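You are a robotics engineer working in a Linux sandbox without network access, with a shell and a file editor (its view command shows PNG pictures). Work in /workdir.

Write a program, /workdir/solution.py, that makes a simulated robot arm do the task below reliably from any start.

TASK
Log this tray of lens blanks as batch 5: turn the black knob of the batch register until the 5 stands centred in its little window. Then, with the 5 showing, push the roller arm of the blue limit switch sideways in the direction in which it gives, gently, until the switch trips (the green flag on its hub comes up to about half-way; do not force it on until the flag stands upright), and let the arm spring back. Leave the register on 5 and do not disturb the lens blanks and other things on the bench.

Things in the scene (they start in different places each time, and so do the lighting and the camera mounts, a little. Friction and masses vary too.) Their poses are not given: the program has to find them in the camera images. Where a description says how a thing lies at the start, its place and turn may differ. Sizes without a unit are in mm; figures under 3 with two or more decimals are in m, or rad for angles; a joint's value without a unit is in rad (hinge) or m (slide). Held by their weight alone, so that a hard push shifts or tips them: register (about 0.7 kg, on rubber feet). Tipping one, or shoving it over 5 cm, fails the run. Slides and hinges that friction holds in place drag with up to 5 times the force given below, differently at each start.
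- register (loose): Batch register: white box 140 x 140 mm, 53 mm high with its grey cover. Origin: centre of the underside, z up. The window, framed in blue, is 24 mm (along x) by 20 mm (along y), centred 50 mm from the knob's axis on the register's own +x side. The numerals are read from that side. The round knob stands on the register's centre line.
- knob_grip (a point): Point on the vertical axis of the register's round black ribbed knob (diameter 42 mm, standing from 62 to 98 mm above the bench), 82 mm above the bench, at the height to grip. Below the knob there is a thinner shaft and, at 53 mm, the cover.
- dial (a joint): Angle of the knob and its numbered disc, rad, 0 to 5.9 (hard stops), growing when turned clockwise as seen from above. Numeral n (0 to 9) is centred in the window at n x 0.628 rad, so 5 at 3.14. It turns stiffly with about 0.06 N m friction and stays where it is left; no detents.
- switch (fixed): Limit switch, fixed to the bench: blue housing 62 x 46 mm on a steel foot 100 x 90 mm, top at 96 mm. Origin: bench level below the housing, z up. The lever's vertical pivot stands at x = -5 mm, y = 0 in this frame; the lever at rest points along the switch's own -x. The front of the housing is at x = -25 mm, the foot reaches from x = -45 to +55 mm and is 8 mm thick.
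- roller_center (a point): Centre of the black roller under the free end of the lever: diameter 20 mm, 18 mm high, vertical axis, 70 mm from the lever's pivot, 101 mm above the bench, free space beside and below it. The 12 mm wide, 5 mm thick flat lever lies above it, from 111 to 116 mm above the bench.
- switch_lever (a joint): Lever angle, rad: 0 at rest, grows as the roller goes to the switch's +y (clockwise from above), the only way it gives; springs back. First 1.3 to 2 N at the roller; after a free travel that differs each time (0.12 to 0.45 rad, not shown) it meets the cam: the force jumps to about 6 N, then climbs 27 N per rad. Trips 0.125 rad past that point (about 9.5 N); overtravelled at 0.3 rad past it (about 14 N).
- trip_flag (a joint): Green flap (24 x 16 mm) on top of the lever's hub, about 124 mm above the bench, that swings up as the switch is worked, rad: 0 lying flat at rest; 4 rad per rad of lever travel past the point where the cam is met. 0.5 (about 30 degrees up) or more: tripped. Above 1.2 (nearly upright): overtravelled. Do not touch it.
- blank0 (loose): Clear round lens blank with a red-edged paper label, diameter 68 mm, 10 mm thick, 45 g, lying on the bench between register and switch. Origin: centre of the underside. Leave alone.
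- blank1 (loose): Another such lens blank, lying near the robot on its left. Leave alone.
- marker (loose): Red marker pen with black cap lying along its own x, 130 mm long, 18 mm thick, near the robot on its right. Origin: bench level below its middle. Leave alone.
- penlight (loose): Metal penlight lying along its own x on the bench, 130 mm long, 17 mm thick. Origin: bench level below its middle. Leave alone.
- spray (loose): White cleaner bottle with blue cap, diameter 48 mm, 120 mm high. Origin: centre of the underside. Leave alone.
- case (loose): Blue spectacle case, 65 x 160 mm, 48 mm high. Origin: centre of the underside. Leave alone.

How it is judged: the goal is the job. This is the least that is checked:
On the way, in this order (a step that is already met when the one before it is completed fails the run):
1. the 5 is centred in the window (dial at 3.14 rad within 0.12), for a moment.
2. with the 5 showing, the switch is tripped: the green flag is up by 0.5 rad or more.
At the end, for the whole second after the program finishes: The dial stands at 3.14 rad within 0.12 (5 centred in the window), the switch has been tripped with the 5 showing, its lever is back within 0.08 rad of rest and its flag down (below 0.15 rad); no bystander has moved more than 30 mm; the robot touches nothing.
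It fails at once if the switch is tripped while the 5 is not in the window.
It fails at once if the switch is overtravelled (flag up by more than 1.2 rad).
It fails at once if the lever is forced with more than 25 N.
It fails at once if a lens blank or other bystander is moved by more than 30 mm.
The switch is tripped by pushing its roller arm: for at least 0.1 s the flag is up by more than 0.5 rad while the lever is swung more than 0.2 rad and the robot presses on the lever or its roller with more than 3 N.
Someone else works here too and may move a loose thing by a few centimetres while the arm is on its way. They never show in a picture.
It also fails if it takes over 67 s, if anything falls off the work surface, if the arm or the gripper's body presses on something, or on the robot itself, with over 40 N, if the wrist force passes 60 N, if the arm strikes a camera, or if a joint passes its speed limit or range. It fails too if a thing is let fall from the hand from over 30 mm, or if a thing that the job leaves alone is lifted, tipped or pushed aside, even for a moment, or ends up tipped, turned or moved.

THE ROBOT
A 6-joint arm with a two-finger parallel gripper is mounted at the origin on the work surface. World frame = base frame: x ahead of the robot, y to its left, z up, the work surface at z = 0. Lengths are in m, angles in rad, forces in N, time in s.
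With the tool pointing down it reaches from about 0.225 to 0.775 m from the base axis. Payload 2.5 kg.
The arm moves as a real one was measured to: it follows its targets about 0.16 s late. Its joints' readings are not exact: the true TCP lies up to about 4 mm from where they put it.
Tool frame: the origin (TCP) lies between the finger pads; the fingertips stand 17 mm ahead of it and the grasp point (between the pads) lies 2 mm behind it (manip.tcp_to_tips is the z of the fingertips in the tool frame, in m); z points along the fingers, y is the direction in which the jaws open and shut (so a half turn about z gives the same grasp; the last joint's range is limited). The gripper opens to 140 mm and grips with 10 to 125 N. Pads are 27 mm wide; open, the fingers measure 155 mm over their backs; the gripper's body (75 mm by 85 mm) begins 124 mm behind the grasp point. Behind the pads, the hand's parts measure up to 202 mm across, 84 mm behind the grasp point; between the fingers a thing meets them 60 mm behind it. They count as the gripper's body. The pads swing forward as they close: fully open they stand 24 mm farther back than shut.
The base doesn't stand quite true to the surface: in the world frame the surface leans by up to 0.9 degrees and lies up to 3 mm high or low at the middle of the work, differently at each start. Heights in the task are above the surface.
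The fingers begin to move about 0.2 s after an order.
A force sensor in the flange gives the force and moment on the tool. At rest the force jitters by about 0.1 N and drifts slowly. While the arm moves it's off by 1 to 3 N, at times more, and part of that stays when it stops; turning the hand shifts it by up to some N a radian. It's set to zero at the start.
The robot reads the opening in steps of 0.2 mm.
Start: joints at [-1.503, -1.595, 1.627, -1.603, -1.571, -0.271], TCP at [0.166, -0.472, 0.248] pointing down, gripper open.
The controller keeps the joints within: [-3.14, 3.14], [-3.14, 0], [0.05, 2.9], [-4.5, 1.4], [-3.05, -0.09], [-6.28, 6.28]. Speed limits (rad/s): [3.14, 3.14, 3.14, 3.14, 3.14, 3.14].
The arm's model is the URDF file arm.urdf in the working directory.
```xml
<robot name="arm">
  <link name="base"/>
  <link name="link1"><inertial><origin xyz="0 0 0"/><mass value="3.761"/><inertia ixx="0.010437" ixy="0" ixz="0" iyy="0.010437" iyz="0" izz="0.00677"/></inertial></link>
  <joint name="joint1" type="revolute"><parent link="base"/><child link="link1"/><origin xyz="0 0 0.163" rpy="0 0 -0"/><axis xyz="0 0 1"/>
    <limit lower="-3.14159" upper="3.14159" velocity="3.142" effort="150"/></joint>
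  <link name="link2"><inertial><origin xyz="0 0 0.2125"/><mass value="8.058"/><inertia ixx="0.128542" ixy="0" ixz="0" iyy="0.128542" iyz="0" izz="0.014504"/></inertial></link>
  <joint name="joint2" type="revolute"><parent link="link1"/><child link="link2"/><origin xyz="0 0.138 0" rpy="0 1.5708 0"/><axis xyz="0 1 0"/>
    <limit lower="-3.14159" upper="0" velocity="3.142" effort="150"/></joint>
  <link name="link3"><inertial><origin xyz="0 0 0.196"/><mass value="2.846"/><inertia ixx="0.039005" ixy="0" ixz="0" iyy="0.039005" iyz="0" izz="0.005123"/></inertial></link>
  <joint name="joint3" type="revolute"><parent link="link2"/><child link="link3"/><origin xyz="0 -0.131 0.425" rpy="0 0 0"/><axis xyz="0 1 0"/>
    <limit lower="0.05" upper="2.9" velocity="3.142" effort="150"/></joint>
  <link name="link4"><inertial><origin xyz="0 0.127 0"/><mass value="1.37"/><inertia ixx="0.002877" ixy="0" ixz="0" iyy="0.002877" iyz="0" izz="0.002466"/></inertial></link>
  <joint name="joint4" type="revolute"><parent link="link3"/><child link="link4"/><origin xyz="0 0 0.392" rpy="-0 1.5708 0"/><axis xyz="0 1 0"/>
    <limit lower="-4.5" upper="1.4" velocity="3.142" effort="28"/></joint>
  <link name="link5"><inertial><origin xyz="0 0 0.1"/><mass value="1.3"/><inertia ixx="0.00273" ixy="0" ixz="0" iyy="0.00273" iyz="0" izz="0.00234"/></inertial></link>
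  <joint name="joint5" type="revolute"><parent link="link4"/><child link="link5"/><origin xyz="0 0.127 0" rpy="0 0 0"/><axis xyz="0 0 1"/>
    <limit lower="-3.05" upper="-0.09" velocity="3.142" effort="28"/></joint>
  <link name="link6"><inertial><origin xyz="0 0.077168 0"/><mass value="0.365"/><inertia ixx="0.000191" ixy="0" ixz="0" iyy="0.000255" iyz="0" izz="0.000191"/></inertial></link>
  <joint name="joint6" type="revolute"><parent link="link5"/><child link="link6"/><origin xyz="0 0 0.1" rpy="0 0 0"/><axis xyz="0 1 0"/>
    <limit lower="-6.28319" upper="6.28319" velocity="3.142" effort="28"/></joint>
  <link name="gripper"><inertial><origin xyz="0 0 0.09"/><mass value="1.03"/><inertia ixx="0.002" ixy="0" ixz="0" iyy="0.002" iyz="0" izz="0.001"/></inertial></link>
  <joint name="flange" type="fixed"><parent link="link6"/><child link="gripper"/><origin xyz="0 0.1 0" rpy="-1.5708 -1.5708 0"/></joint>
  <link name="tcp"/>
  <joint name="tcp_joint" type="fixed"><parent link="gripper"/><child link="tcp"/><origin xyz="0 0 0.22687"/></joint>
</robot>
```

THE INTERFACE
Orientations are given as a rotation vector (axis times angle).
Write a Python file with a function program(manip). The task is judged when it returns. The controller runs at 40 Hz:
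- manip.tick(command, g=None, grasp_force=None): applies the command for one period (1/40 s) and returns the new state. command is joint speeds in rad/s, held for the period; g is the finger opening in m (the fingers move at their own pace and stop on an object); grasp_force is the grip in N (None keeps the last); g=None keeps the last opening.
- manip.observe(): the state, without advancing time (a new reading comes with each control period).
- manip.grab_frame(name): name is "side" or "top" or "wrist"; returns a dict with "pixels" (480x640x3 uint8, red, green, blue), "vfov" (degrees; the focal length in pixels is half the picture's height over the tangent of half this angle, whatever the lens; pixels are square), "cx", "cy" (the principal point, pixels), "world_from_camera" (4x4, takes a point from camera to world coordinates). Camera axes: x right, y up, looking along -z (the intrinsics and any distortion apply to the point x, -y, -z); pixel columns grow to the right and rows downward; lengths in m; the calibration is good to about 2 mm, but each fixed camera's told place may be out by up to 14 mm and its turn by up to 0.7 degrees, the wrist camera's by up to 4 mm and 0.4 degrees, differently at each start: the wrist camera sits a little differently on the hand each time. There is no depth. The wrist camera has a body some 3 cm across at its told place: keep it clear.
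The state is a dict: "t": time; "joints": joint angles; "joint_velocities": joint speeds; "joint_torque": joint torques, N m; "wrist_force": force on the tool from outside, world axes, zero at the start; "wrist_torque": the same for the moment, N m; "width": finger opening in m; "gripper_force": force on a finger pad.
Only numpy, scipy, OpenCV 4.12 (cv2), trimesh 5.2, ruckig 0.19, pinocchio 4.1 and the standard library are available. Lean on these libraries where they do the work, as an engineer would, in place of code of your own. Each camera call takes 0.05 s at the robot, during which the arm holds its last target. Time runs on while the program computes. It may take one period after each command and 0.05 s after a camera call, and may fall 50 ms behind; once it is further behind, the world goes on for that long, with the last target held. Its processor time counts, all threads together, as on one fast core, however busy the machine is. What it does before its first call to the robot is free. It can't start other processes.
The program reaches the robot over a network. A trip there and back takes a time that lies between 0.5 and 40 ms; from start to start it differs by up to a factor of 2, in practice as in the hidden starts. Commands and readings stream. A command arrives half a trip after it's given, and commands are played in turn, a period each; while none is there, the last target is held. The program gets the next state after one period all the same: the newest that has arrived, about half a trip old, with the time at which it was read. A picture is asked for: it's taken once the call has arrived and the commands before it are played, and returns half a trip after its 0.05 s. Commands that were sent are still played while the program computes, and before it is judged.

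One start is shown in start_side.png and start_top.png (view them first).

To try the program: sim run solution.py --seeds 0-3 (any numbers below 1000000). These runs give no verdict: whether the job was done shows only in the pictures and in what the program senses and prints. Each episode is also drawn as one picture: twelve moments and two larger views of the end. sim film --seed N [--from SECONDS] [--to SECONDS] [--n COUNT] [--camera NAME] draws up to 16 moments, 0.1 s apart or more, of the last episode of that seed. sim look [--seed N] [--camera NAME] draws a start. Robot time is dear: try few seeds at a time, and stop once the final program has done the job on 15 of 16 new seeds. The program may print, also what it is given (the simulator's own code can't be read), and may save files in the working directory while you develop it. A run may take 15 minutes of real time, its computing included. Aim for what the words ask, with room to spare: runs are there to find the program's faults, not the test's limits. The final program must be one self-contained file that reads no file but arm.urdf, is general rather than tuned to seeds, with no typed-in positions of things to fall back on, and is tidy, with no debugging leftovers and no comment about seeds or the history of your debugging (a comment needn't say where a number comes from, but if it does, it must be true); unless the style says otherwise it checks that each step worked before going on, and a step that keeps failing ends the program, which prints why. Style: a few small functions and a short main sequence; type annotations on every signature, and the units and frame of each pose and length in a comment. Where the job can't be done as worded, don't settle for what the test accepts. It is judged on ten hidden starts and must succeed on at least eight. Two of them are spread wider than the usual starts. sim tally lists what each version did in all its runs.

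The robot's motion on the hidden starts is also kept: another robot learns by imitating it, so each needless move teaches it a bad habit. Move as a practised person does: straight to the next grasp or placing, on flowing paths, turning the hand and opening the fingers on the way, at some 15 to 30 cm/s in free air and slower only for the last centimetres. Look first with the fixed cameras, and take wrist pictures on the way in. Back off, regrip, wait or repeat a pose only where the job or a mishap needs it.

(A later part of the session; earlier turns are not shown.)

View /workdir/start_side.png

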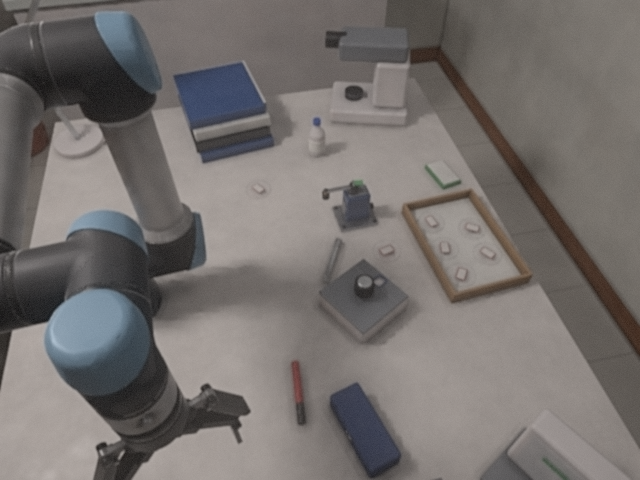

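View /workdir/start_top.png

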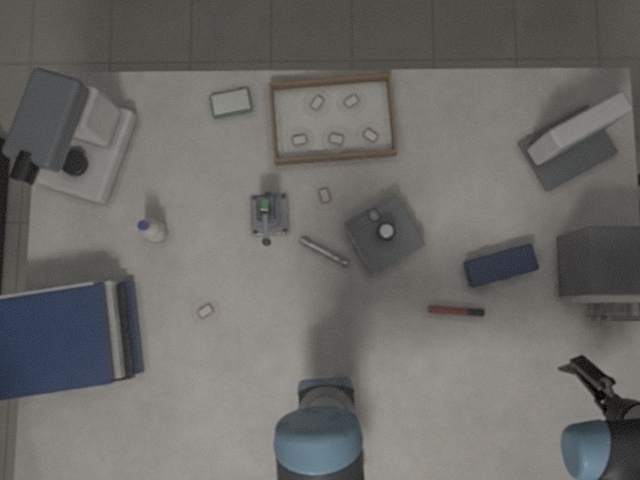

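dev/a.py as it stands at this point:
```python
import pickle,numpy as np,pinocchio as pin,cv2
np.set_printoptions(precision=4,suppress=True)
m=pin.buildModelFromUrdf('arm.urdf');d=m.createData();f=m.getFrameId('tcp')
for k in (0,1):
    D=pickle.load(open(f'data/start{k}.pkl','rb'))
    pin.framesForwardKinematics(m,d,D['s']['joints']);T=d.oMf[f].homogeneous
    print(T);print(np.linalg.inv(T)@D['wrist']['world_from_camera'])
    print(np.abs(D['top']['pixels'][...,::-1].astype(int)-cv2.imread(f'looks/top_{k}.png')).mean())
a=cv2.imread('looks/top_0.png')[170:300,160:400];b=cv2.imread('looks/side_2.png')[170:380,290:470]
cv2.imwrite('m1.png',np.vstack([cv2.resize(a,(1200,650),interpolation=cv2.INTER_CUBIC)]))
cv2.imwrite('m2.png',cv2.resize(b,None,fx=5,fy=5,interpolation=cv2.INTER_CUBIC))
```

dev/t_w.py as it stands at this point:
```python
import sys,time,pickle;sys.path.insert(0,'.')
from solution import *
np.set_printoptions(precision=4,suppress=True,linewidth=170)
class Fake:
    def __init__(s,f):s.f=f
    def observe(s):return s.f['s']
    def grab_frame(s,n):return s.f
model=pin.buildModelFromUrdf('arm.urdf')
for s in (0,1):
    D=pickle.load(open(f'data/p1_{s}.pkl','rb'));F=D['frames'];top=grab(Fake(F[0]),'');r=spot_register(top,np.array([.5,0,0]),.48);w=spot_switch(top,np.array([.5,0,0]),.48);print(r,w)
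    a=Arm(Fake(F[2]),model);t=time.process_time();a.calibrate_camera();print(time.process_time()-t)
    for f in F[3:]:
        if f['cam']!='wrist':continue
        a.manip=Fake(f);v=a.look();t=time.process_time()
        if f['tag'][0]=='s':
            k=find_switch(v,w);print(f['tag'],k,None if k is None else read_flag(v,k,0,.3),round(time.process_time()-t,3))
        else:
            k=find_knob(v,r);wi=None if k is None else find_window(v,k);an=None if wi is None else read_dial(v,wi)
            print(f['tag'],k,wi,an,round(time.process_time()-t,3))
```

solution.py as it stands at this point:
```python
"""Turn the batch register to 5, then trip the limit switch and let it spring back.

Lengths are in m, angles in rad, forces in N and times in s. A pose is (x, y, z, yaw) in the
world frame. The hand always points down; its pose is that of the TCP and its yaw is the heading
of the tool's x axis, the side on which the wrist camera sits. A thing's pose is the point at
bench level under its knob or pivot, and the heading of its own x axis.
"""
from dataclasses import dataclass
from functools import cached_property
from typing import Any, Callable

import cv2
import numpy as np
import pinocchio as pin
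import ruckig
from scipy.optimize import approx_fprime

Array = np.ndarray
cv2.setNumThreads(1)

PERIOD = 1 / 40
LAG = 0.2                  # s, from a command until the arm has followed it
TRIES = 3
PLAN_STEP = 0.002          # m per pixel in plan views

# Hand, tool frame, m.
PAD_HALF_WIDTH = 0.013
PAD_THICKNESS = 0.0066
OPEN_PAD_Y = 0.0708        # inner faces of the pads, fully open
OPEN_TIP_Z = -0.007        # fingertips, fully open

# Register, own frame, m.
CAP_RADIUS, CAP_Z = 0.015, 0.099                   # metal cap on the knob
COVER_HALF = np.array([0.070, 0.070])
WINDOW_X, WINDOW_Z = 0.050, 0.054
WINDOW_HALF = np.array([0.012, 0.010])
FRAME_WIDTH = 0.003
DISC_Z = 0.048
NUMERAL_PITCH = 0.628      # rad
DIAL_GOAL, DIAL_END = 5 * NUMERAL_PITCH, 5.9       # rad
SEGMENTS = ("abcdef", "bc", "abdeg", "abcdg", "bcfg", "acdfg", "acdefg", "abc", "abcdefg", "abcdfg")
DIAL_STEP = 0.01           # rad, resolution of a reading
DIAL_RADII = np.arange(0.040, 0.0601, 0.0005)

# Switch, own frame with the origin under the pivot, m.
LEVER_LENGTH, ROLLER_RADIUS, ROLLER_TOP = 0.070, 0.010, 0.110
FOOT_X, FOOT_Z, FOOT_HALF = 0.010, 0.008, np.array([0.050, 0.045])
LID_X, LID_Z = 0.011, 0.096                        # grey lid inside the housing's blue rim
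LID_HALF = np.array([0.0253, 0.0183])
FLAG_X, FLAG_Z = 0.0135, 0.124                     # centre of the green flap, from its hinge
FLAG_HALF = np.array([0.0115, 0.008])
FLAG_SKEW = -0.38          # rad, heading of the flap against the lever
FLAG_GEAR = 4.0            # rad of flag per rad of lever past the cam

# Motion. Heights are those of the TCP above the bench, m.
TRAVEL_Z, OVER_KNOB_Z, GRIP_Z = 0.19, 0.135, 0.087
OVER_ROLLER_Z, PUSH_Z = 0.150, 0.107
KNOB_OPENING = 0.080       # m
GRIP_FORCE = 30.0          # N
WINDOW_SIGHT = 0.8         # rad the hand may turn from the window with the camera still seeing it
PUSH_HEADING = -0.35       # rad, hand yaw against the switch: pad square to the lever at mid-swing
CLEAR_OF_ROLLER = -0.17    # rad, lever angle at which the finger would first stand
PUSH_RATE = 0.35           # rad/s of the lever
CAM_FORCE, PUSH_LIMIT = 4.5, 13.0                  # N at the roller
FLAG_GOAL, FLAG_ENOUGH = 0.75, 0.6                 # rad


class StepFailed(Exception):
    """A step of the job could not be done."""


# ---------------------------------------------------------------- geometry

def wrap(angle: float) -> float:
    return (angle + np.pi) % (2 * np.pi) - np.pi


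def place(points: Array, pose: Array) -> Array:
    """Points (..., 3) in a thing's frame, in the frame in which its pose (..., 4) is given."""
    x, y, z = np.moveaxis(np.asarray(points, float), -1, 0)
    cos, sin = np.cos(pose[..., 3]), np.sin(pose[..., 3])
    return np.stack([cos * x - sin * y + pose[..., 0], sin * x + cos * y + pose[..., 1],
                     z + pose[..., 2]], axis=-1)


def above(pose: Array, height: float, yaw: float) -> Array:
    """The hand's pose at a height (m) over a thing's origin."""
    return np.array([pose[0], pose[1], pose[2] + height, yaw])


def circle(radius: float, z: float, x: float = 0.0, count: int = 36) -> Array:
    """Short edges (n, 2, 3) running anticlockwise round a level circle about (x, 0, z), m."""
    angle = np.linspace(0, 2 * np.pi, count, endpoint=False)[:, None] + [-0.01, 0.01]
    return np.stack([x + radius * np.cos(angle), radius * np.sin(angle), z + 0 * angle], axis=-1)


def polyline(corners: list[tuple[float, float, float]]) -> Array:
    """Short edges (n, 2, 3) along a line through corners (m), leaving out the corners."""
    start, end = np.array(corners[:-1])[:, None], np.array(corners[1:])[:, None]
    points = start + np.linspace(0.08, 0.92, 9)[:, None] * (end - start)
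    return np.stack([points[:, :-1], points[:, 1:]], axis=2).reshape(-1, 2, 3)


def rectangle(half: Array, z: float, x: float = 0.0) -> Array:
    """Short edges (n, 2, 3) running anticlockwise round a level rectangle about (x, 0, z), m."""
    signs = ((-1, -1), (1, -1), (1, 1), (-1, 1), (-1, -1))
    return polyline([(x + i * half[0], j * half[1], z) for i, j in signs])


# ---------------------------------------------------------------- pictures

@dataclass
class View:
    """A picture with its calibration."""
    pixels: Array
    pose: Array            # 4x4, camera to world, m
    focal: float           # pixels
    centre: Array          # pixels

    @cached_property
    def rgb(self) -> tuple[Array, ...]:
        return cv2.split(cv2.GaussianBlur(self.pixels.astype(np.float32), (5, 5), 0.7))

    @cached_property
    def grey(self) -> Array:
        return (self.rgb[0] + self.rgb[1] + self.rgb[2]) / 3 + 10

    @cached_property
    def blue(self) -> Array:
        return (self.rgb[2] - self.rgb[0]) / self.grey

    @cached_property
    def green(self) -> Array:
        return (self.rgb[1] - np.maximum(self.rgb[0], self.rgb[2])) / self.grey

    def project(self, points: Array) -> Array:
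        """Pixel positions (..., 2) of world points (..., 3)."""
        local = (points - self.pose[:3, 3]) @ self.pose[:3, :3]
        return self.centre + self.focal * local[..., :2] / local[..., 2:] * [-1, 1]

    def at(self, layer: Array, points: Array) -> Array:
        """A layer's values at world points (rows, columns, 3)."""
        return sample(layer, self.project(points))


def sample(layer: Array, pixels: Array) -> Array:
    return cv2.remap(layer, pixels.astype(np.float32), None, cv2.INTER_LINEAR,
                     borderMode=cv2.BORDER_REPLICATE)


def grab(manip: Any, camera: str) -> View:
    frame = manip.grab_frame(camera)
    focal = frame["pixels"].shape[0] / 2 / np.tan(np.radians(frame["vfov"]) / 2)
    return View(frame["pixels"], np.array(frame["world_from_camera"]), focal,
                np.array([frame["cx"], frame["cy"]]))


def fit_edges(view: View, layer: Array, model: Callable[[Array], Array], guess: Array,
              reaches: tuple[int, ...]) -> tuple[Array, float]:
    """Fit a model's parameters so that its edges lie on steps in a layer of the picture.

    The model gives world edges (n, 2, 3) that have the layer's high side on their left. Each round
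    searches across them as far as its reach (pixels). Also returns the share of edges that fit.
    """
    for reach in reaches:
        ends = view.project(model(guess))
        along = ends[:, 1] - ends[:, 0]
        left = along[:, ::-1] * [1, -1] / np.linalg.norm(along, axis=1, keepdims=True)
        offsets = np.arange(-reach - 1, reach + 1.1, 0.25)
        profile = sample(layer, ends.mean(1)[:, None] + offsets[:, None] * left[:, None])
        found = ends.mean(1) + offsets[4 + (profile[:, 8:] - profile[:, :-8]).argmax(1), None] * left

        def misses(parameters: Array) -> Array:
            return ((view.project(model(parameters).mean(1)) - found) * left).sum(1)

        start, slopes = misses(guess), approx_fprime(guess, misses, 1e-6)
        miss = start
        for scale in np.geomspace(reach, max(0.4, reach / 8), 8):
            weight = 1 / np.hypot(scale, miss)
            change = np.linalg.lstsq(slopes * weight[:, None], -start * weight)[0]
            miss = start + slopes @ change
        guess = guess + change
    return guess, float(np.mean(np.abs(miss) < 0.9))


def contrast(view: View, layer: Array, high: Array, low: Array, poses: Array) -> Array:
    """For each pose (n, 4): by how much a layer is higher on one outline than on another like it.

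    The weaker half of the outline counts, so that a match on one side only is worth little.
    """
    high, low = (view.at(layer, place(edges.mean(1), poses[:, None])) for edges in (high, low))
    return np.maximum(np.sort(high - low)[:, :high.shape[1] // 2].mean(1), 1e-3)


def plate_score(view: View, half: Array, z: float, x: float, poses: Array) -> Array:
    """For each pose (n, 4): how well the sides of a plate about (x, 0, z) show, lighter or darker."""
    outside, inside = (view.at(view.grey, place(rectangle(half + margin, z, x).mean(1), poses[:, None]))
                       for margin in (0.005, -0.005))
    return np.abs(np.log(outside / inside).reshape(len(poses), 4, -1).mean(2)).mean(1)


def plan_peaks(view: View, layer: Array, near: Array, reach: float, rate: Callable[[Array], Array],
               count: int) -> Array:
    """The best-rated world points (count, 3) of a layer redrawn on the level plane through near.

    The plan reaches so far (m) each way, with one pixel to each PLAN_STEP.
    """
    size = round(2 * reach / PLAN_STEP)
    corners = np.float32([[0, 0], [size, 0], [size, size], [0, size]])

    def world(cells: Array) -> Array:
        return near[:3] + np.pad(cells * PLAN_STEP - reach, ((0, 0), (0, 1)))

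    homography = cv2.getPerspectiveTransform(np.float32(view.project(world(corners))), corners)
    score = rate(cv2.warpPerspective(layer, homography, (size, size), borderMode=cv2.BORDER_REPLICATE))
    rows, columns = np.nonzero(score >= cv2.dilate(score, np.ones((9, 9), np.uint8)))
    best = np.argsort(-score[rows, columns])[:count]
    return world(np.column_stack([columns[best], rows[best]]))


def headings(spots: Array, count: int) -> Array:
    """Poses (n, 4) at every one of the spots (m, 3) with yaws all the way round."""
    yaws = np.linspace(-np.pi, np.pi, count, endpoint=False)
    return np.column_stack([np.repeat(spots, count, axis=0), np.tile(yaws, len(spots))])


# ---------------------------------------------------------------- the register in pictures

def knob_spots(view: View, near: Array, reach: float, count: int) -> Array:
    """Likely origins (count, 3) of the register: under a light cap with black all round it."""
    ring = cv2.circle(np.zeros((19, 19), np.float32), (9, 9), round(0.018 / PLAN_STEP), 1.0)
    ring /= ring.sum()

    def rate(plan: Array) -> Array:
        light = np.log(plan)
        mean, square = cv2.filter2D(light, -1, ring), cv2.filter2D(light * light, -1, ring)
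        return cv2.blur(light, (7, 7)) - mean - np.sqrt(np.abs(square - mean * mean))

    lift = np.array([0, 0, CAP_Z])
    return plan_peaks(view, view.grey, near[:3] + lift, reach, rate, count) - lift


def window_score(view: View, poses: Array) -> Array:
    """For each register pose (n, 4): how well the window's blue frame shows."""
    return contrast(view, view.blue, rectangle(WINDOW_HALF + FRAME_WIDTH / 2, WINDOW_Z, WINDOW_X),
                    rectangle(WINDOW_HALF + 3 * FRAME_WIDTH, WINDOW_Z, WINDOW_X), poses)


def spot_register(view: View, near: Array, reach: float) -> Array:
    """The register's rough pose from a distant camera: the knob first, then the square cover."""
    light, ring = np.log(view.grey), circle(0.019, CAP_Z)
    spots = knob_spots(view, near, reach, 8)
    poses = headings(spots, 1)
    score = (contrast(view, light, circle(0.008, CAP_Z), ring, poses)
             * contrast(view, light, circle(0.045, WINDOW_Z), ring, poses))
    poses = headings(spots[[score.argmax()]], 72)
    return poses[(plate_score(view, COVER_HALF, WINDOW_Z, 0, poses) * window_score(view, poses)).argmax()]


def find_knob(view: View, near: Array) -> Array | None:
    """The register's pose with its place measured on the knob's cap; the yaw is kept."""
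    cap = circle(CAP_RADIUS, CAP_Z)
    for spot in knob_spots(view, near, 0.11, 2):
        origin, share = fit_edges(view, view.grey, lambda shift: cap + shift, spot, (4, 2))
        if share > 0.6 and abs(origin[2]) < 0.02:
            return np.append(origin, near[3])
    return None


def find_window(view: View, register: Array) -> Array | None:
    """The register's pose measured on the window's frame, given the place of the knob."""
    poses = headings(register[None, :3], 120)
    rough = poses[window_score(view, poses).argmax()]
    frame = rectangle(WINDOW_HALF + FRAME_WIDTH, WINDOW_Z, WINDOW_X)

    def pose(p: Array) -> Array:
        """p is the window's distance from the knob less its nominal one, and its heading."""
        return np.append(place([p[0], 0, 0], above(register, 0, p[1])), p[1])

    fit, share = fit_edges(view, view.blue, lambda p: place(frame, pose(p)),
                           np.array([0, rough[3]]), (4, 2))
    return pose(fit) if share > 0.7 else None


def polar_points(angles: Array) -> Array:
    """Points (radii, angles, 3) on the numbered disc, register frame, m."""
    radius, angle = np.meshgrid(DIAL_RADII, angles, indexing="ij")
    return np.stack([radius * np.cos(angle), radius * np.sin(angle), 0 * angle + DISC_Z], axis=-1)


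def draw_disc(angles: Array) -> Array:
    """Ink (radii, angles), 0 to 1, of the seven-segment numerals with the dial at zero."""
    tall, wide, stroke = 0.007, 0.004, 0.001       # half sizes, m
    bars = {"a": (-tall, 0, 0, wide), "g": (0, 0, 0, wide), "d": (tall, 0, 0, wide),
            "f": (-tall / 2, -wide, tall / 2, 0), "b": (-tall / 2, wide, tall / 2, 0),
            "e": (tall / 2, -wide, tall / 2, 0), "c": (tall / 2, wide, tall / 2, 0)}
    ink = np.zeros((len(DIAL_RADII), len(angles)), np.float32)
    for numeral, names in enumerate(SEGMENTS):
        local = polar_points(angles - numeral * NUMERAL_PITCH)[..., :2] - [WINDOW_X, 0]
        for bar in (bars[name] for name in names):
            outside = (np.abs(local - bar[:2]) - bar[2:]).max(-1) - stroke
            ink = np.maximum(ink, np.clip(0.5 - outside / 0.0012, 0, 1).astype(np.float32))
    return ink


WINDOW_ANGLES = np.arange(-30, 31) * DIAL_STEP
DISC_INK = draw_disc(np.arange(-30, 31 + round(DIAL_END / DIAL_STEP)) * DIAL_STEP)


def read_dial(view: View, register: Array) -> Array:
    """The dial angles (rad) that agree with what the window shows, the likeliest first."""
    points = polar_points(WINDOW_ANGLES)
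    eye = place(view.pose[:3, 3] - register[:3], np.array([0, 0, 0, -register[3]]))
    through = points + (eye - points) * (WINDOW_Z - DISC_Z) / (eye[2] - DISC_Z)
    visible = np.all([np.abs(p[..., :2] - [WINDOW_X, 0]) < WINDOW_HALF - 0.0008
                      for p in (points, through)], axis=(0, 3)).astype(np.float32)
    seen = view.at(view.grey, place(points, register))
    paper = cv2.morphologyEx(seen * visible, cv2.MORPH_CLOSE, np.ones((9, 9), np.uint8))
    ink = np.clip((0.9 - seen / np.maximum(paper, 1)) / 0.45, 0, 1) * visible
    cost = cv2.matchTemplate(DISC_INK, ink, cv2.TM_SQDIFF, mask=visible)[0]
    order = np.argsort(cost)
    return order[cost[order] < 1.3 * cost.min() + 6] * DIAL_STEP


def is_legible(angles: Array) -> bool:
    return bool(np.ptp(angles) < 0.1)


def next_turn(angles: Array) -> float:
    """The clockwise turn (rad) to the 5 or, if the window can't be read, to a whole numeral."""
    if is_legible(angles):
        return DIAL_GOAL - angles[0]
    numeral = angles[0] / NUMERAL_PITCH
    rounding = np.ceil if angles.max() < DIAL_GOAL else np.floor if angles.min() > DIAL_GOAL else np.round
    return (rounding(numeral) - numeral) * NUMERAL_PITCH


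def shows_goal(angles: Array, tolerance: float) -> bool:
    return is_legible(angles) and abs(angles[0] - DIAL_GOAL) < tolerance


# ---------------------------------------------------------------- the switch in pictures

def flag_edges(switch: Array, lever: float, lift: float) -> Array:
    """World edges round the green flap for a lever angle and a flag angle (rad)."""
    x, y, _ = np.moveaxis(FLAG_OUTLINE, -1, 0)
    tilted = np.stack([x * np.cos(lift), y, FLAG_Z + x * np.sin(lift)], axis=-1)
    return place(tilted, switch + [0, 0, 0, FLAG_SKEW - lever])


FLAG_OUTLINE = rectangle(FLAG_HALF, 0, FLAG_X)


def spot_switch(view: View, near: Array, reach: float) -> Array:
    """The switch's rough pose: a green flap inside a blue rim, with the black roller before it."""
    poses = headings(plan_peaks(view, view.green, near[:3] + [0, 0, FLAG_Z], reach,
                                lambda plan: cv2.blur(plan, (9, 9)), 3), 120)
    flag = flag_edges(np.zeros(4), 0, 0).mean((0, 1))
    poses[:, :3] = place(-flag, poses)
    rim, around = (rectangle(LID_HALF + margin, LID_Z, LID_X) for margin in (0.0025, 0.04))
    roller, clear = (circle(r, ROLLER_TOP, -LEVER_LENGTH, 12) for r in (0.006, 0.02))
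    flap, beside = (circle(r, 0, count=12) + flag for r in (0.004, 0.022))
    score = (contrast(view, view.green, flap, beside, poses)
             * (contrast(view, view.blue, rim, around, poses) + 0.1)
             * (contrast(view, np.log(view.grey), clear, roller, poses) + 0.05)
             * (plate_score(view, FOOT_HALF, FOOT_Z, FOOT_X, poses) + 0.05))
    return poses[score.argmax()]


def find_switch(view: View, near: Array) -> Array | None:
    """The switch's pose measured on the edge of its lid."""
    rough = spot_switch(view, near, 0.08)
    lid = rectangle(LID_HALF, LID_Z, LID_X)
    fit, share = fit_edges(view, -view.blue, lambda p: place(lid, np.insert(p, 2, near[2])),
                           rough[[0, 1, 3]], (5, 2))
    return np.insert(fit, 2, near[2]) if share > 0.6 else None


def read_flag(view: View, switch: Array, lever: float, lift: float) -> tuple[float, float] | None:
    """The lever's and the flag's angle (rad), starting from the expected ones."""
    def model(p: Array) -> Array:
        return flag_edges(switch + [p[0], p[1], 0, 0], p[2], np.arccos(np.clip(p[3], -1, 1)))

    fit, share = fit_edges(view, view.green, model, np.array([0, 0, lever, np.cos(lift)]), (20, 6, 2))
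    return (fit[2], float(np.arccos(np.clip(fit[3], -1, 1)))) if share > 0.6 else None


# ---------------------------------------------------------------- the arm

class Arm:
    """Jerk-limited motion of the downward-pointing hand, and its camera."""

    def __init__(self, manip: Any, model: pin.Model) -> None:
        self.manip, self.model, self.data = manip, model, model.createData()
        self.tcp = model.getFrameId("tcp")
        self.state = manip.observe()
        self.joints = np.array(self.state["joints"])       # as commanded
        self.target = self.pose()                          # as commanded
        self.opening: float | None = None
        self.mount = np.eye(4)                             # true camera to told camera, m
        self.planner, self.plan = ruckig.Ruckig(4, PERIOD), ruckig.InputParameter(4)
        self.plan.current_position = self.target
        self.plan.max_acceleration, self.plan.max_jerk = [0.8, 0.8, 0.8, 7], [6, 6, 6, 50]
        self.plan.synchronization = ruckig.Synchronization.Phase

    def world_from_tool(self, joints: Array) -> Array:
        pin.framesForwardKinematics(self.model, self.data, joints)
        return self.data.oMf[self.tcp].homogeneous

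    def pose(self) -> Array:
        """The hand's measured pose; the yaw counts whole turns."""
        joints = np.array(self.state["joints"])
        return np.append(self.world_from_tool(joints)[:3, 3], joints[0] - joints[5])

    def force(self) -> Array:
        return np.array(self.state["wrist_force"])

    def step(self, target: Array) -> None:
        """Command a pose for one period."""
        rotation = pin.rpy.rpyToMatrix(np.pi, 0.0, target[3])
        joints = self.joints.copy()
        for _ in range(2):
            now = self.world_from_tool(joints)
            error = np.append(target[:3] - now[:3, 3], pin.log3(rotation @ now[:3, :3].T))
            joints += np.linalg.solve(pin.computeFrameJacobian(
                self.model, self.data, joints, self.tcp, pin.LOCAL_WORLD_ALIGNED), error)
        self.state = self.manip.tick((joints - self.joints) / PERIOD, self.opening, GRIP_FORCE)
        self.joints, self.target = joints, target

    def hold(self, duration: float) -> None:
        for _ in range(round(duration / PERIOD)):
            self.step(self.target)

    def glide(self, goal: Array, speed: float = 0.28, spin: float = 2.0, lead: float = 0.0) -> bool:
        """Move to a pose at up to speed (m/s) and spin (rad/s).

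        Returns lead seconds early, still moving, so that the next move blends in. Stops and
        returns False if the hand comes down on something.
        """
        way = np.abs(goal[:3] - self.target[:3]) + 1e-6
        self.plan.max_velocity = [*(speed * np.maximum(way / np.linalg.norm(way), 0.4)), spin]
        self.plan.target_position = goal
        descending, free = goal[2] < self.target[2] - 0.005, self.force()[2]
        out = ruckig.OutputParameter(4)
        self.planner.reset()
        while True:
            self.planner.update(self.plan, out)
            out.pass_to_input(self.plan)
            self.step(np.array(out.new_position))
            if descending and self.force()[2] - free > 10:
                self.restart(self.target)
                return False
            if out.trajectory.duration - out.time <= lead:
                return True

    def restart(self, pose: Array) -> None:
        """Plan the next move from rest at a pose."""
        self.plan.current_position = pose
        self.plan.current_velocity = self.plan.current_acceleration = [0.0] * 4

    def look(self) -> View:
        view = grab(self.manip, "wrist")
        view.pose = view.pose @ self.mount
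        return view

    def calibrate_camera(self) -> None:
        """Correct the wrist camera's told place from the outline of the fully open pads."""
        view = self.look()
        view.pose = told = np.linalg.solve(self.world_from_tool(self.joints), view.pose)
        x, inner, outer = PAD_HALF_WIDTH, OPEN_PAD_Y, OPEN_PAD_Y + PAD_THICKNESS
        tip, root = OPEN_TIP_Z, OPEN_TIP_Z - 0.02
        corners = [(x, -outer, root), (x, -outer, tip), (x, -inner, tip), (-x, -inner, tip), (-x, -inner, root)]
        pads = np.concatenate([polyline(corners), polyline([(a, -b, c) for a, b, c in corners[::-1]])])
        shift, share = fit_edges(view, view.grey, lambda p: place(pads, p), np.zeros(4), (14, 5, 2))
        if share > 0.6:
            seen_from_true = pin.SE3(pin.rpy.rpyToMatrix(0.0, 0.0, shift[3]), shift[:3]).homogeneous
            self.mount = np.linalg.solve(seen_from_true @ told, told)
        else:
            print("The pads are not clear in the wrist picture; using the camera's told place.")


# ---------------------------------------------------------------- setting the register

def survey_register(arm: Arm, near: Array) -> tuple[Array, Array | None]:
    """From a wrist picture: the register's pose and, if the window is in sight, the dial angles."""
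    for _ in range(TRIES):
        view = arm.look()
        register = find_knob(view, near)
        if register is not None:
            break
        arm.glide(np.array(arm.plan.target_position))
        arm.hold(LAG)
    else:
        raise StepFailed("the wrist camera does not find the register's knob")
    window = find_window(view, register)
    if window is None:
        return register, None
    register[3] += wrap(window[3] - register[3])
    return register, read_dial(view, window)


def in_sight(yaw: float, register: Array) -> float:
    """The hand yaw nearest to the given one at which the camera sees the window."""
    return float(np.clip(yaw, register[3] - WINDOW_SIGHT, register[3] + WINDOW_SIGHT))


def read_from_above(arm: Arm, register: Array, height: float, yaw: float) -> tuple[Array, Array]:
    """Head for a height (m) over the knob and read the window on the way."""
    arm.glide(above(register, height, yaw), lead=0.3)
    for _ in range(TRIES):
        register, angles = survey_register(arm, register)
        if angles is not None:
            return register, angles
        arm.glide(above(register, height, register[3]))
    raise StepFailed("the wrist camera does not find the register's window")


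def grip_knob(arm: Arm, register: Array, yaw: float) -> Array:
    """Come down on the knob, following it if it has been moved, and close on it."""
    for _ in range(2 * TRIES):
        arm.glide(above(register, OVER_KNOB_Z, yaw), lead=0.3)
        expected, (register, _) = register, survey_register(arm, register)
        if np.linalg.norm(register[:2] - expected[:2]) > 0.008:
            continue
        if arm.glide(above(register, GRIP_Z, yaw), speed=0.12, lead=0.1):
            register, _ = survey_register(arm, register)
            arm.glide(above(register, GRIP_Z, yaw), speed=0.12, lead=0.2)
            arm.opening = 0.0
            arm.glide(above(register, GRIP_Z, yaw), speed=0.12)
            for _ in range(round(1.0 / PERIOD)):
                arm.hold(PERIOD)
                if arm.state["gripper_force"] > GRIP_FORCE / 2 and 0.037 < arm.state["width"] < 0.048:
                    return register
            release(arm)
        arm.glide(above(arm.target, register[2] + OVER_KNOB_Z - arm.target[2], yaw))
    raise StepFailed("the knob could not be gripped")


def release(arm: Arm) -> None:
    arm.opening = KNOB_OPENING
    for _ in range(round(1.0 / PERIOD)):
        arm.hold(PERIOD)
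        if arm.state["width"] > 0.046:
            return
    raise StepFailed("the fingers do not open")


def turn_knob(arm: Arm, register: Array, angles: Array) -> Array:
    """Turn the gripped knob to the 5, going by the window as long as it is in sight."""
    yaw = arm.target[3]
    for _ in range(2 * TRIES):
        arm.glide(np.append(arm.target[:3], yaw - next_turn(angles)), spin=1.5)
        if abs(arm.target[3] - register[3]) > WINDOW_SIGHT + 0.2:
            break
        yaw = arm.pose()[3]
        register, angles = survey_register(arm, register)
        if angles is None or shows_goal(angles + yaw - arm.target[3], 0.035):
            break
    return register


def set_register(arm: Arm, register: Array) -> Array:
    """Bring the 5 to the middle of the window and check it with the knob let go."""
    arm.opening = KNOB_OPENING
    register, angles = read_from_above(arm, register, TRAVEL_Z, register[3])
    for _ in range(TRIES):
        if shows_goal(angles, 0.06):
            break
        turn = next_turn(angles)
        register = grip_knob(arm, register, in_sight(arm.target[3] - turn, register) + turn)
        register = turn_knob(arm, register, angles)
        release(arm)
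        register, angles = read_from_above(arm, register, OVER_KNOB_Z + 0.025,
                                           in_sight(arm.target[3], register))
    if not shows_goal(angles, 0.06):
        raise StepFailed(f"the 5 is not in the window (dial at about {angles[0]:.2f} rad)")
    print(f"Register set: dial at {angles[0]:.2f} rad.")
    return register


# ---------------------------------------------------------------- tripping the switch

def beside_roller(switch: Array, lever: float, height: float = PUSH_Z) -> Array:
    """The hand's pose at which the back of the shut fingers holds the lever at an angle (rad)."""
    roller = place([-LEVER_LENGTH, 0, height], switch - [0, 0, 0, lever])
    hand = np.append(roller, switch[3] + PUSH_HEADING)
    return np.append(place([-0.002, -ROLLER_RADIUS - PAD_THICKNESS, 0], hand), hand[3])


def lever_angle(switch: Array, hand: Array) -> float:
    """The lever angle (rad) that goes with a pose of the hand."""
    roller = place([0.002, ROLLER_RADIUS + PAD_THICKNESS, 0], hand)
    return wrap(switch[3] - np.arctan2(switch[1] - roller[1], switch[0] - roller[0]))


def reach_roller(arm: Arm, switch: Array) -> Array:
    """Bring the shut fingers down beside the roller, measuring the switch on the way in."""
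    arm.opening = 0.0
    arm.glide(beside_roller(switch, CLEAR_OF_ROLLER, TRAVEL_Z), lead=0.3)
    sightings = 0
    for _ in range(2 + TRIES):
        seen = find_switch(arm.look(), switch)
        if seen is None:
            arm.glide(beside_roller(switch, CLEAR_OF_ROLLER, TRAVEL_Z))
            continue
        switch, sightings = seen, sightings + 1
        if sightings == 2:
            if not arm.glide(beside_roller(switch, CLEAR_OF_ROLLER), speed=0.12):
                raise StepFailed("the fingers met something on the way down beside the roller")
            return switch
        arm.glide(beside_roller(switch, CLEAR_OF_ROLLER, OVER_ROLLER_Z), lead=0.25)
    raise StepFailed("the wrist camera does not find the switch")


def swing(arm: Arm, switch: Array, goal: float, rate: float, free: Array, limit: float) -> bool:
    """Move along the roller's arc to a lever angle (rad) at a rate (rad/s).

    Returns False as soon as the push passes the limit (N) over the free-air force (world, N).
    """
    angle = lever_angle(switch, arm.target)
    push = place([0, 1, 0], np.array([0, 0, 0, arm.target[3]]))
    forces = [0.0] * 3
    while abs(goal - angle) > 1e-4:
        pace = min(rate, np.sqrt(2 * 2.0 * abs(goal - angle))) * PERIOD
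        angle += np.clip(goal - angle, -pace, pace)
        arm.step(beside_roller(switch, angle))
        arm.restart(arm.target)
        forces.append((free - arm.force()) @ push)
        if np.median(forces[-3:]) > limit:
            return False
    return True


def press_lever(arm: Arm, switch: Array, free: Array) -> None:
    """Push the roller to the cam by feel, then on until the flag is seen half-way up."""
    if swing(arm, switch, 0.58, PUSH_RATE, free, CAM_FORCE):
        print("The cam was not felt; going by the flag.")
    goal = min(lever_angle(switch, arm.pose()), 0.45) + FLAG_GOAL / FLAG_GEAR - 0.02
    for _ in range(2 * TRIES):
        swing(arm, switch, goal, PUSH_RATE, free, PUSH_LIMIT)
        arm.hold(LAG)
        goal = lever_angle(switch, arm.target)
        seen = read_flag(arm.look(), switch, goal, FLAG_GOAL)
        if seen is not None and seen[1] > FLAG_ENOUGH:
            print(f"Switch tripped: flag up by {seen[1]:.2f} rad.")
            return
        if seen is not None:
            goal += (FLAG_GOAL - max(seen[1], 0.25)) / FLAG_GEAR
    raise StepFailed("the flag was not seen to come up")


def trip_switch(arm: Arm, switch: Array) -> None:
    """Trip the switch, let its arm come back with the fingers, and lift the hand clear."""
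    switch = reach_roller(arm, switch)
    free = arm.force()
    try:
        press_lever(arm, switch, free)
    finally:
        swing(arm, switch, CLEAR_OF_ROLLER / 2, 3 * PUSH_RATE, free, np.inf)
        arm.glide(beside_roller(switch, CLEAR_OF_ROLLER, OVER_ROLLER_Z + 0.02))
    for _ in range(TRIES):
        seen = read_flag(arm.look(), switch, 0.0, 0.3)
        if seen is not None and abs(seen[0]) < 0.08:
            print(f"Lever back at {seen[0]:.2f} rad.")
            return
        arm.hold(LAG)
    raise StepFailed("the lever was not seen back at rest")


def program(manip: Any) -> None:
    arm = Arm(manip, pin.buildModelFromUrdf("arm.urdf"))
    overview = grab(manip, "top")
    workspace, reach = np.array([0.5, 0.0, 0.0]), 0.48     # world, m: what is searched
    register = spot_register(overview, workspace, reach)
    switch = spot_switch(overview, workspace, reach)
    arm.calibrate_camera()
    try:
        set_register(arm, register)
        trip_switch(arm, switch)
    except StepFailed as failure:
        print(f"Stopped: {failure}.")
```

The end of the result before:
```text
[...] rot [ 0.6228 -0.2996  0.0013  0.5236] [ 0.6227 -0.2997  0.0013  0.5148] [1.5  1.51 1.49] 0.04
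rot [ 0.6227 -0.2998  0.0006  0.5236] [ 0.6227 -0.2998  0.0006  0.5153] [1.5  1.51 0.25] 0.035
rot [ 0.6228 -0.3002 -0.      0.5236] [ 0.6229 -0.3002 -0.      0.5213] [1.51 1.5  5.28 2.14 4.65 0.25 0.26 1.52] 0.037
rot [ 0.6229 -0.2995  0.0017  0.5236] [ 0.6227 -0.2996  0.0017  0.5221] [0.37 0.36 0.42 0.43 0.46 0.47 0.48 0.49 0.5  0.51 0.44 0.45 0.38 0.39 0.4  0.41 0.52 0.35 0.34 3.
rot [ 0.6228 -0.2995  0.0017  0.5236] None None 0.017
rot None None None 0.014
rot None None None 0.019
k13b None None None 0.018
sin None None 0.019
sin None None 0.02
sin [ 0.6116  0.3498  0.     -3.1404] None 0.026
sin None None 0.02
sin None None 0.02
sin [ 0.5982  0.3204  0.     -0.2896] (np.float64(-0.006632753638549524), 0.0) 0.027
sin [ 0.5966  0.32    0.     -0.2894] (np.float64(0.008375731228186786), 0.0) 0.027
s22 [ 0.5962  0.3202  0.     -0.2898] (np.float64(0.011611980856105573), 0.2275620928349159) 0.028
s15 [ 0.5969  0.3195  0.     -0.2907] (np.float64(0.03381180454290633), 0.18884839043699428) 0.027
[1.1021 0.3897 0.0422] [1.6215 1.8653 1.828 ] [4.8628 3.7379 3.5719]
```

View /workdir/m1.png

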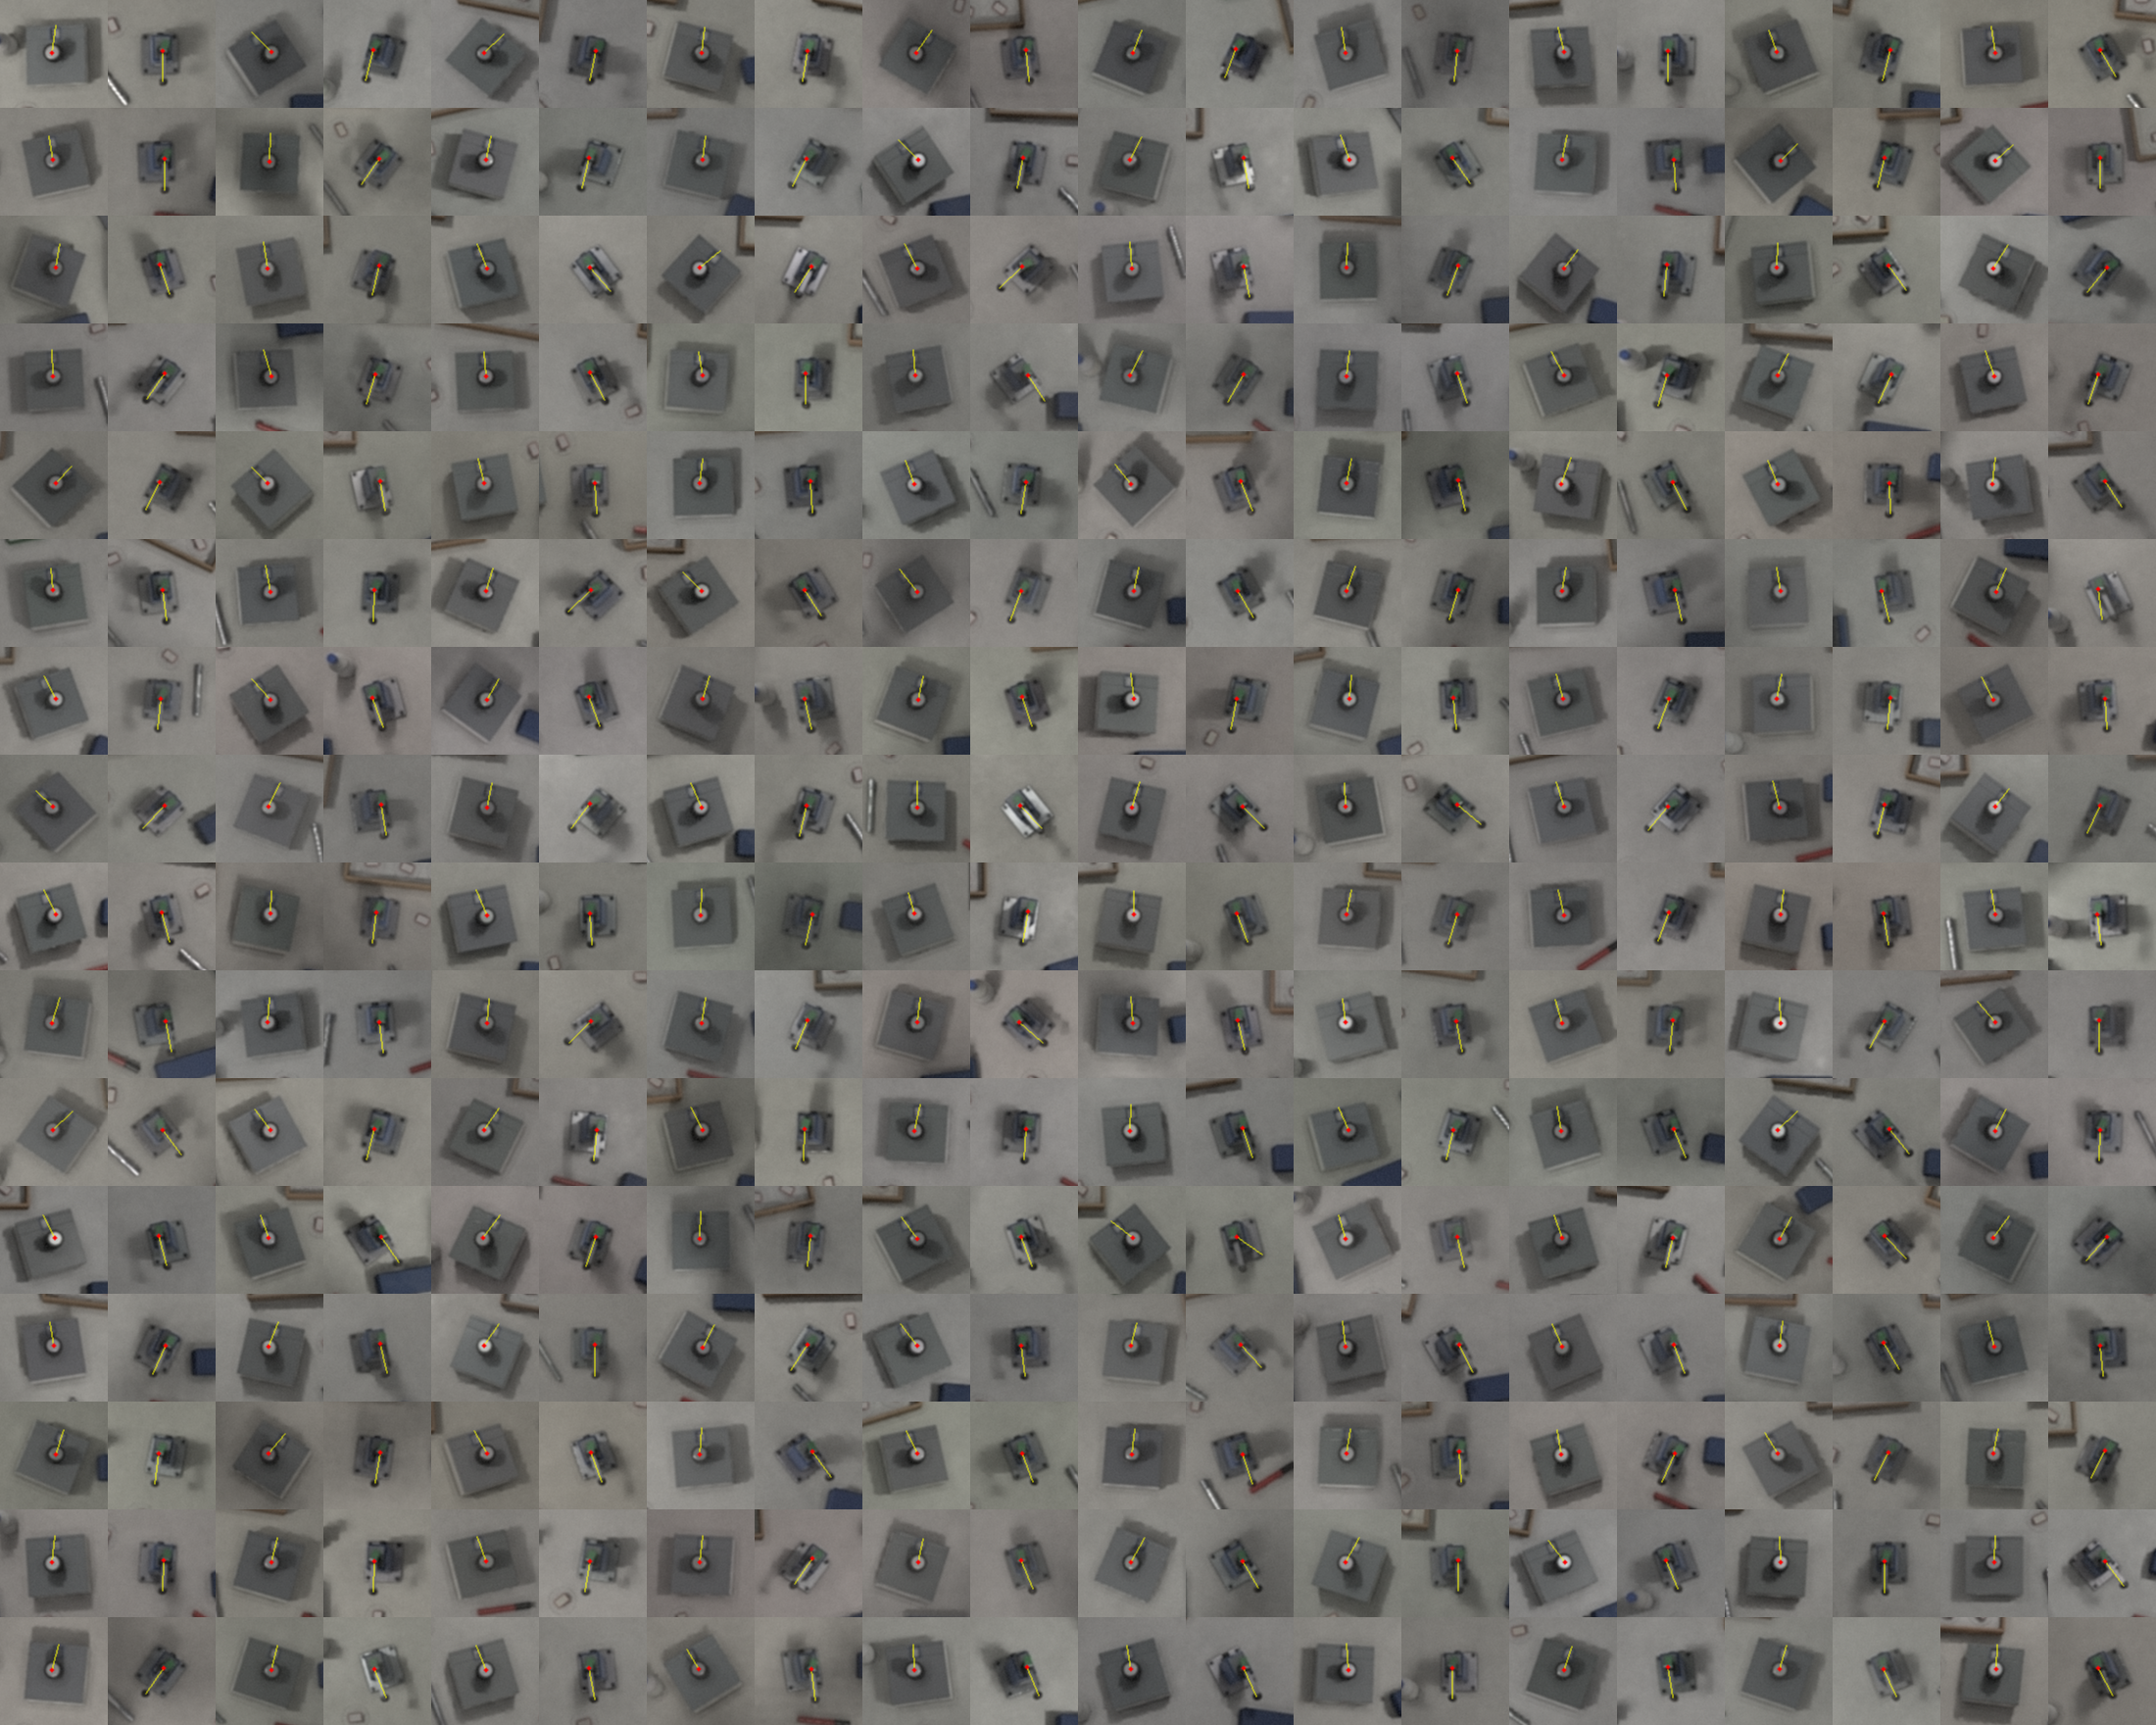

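```bash
cd /workdir; python - <<'E'
s=open('solution.py').read()
a=s.index('def spot_switch');b=s.index('def read_flag')
s=s[:a]+'''def switch_guesses(view: View, near: Array, reach: float, count: int) -> Array:
    """Poses (n, 4) of the switch that put its flap on one of the greenest spots."""
    poses = headings(plan_peaks(view, view.green, near[:3] + [0, 0, FLAG_Z], reach,
                                lambda plan: cv2.blur(plan, (9, 9)), count), 120)
    poses[:, :3] = place(-FLAG_CENTRE, poses)
    return poses


def spot_switch(view: View, near: Array, reach: float) -> Array:
    """The switch's rough pose from a distant camera: green flap, blue rim, black roller, foot."""
    poses = switch_guesses(view, near, reach, 3)
    flap, beside = (circle(radius, 0, count=12) + FLAG_CENTRE for radius in (0.004, 0.022))
    rim, around = (rectangle(LID_HALF + margin, LID_Z, LID_X) for margin in (0.0025, 0.04))
    roller, clear = (circle(radius, ROLLER_TOP, -LEVER_LENGTH, 12) for radius in (0.006, 0.02))
    score = (contrast(view, view.green, flap, beside, poses)
             * (contrast(view, view.blue, rim, around, poses) + 0.1)
             * (contrast(view, np.log(view.grey), clear, roller, poses) + 0.05)
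             * (plate_score(view, FOOT_HALF, FOOT_Z, FOOT_X, poses) + 0.05))
    return poses[score.argmax()]


def find_switch(view: View, near: Array) -> Array | None:
    """The switch's pose measured on the edge of its lid, if the flap lies as it should there."""
    poses = switch_guesses(view, near, 0.08, 1)
    rim, inside, lid = (rectangle(LID_HALF + margin, LID_Z, LID_X) for margin in (0.0025, -0.004, 0))
    rough = poses[contrast(view, view.blue, rim, inside, poses, 0.75).argmax()]
    fit, share = fit_edges(view, -view.blue, lambda p: place(lid, np.insert(p, 2, near[2])),
                           rough[[0, 1, 3]], (6, 3, 2))
    switch = np.insert(fit, 2, near[2])
    flag = read_flag(view, switch, 0.0, 0.3)
    return switch if share > 0.6 and flag is not None and abs(flag[0]) < 0.1 else None


'''+s[b:]
s=s.replace("FLAG_OUTLINE = rectangle(FLAG_HALF, 0, FLAG_X)\n\n\n","")
s=s.replace("def flag_edges","FLAG_OUTLINE = rectangle(FLAG_HALF, 0, FLAG_X)\nFLAG_CENTRE = place([FLAG_X, 0, FLAG_Z], np.array([0, 0, 0, FLAG_SKEW]))\n\n\ndef flag_edges")
s=s.replace("low: Array, poses: Array) -> Array:","low: Array, poses: Array,\n             share: float = 0.5) -> Array:").replace("The weaker half of the outline counts, so that a match on one side only is worth little.","Only the weaker share of the outline counts, so that a match on one side is worth little.").replace(":high.shape[1] // 2]",":round(share * high.shape[1])]")
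open('solution.py','w').write(s)
E
python dev/t_w.py | cut -c1-170 | grep '^s'
cat > dev/rec.py <<'E'

import pickle as _pk
class _Rec:
    def __init__(s,m):s.m=m;s.log=[];s.frames=[];s.s=m.observe();s.tcp_to_tips=m.tcp_to_tips
    def observe(s):return s.m.observe()
    def tick(s,c,g=None,f=None):
        s.s=s.m.tick(c,g,f);s.log.append(dict(s.s,c=np.array(c),g=g));return s.s
    def grab_frame(s,n):
        f=s.m.grab_frame(n);s.frames.append(dict(f,cam=n,s=s.s,tag=f"{s.s['t']:.1f}"));return f
_program=program
def program(manip):
    r=_Rec(manip)
    try:_program(r)
    finally:
        key=f"{r.frames[0]['world_from_camera'][0,3]*1e6:.0f}";print('KEY',key)
        _pk.dump(dict(log=r.log,frames=r.frames),open(f'data/run_{key}.pkl','wb'))
E
cat > dev/p2.py <<'E'
def program(manip):
    arm = Arm(manip, pin.buildModelFromUrdf("arm.urdf"));o=grab(manip,'top');W=np.array([.5,0,0])
    reg=spot_register(o,W,.48);sw=spot_switch(o,W,.48);arm.calibrate_camera();arm.opening=KNOB_OPENING
    reg,an=read_from_above(arm,reg,TRAVEL_Z,reg[3]);dial=an[0];print(reg,an)
    for turn in (-1.6,1.6,1.6,1.6,.7):
        yaw=reg[3]+np.sign(turn)*.8;reg=grip_knob(arm,reg,yaw);arm.look()
        n=round(abs(turn)/.16)
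        for i in range(n):
            arm.glide(np.append(arm.target[:3],yaw-turn*(i+1)/n),lead=.1);arm.look()
        arm.glide(np.append(arm.target[:3],yaw-turn));release(arm);arm.glide(above(reg,OVER_KNOB_Z,arm.target[3]),lead=.2)
    yaw=reg[3]-.8+(5.66-3.14)*-1+0;yaw=reg[3]-2.52;reg=grip_knob(arm,reg,yaw);arm.glide(np.append(arm.target[:3],reg[3]),spin=1.5);arm.hold(.2)
    print(survey_register(arm,reg));release(arm);arm.glide(above(reg,.16,reg[3]),lead=.2);reg,an=survey_register(arm,reg);print(an)
    if abs(an[0]-3.14)>.08:return
    sw=reach_roller(arm,sw);free=arm.force();print(sw,arm.state['t'])
    print(swing(arm,sw,.5,PUSH_RATE,free,CAM_FORCE));c=lever_angle(sw,arm.pose());print(c)
    for d in (.07,.11,.15,.19):
        swing(arm,sw,c+d,PUSH_RATE,free,13);arm.hold(.3);print(c+d,read_flag(arm.look(),sw,c+d,.7),arm.force()-free)
    grab(manip,'side')
    swing(arm,sw,-.1,1,free,99);arm.glide(beside_roller(sw,-.17,.17));print(read_flag(arm.look(),sw,0,.3))
E
cat solution.py dev/p2.py dev/rec.py > dev/run.py; sim run dev/run.py --seeds 0
```

```text
sin None None 0.021
sin None None 0.021
sin [ 0.5186 -0.0744  0.      0.0011] (np.float64(0.019922809927829466), 0.0) 0.026
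sin [ 0.5205 -0.0739  0.     -0.0095] (np.float64(-0.021726655590168804), 0.0) 0.028
s22 [ 0.5214 -0.0737  0.     -0.0095] (np.float64(-0.014143117217423489), 0.0) 0.028
s15 [ 0.5221 -0.0738  0.     -0.0135] (np.float64(-0.01597618920893819), 0.0) 0.028
sin None None 0.021
sin None None 0.021
sin None None 0.02
sin None None 0.021
sin None None 0.019
sin [ 0.5982  0.3205  0.     -0.2968] (np.float64(-0.01571601031152117), 0.0) 0.027
sin [ 0.5966  0.3201  0.     -0.2905] (np.float64(0.017105896746588762), 0.0) 0.027
s22 [ 0.5962  0.3202  0.     -0.2911] (np.float64(0.0047135940364239105), 0.21931952256454876) 0.025
s15 [ 0.5969  0.3194  0.     -0.2906] (np.float64(0.036098901205242194), 0.19070580338217202) 0.026
seed 0: stopped at 52.79 s: the program stopped with an error, or used up its computing time (52.79 s, 0.12 s of it while the program computed)
  peaks (forces smoothed over 0.04 s; joint_speed as a share of its limit): {'wrist_N': 9.94, 'joint_speed': 0.63}
  printed:
    Traceback (most recent call last):
      File "/workdir/dev/run.py", line 726, in program
        _pk.dump(dict(log=r.log,frames=r.frames),open(f'data/run_{key}.pkl','wb'))
        ~~~~~~~~^^^^^^^^^^^^^^^^^^^^^^^^^^^^^^^^^^^^^^^^^^^^^^^^^^^^^^^^^^^^^^^^^^
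    OSError: [Errno 27] File too large
    [0.46822985 0.25861651 0.00509861 0.03028264] [1.76 1.77 1.75 1.78 3.03 1.74 3.04]
    (array([0.46777235, 0.25846739, 0.0062944 , 0.03981019]), array([3.19, 3.18]))
    [3.18 3.19]
    [ 0.52222843 -0.07357122  0.         -0.01357846] 47.2833
    False
    0.39180626966268495
    0.46180626966268495 (np.float64(0.0008744684181037979), 0.0) [-2.72137834 -7.51964357 -0.04152157]
    0.5018062696626849 (np.float64(-0.037533000452936435), 0.0) [-2.69131383 -8.376583   -0.11488369]
    0.541806269662685 None [-3.05854895 -8.84084184 -0.07773209]
    0.5818062696626849 (np.float64(0.0449949440098361), 0.4625921662142131) [ -3.6786677  -10.03616036  -0.52178722]
    (np.float64(0.017630338044345103), 0.0)
    KEY 326487
seed 0 drawn, picture: /workdir/pics/film_5_0.png
1 run
```

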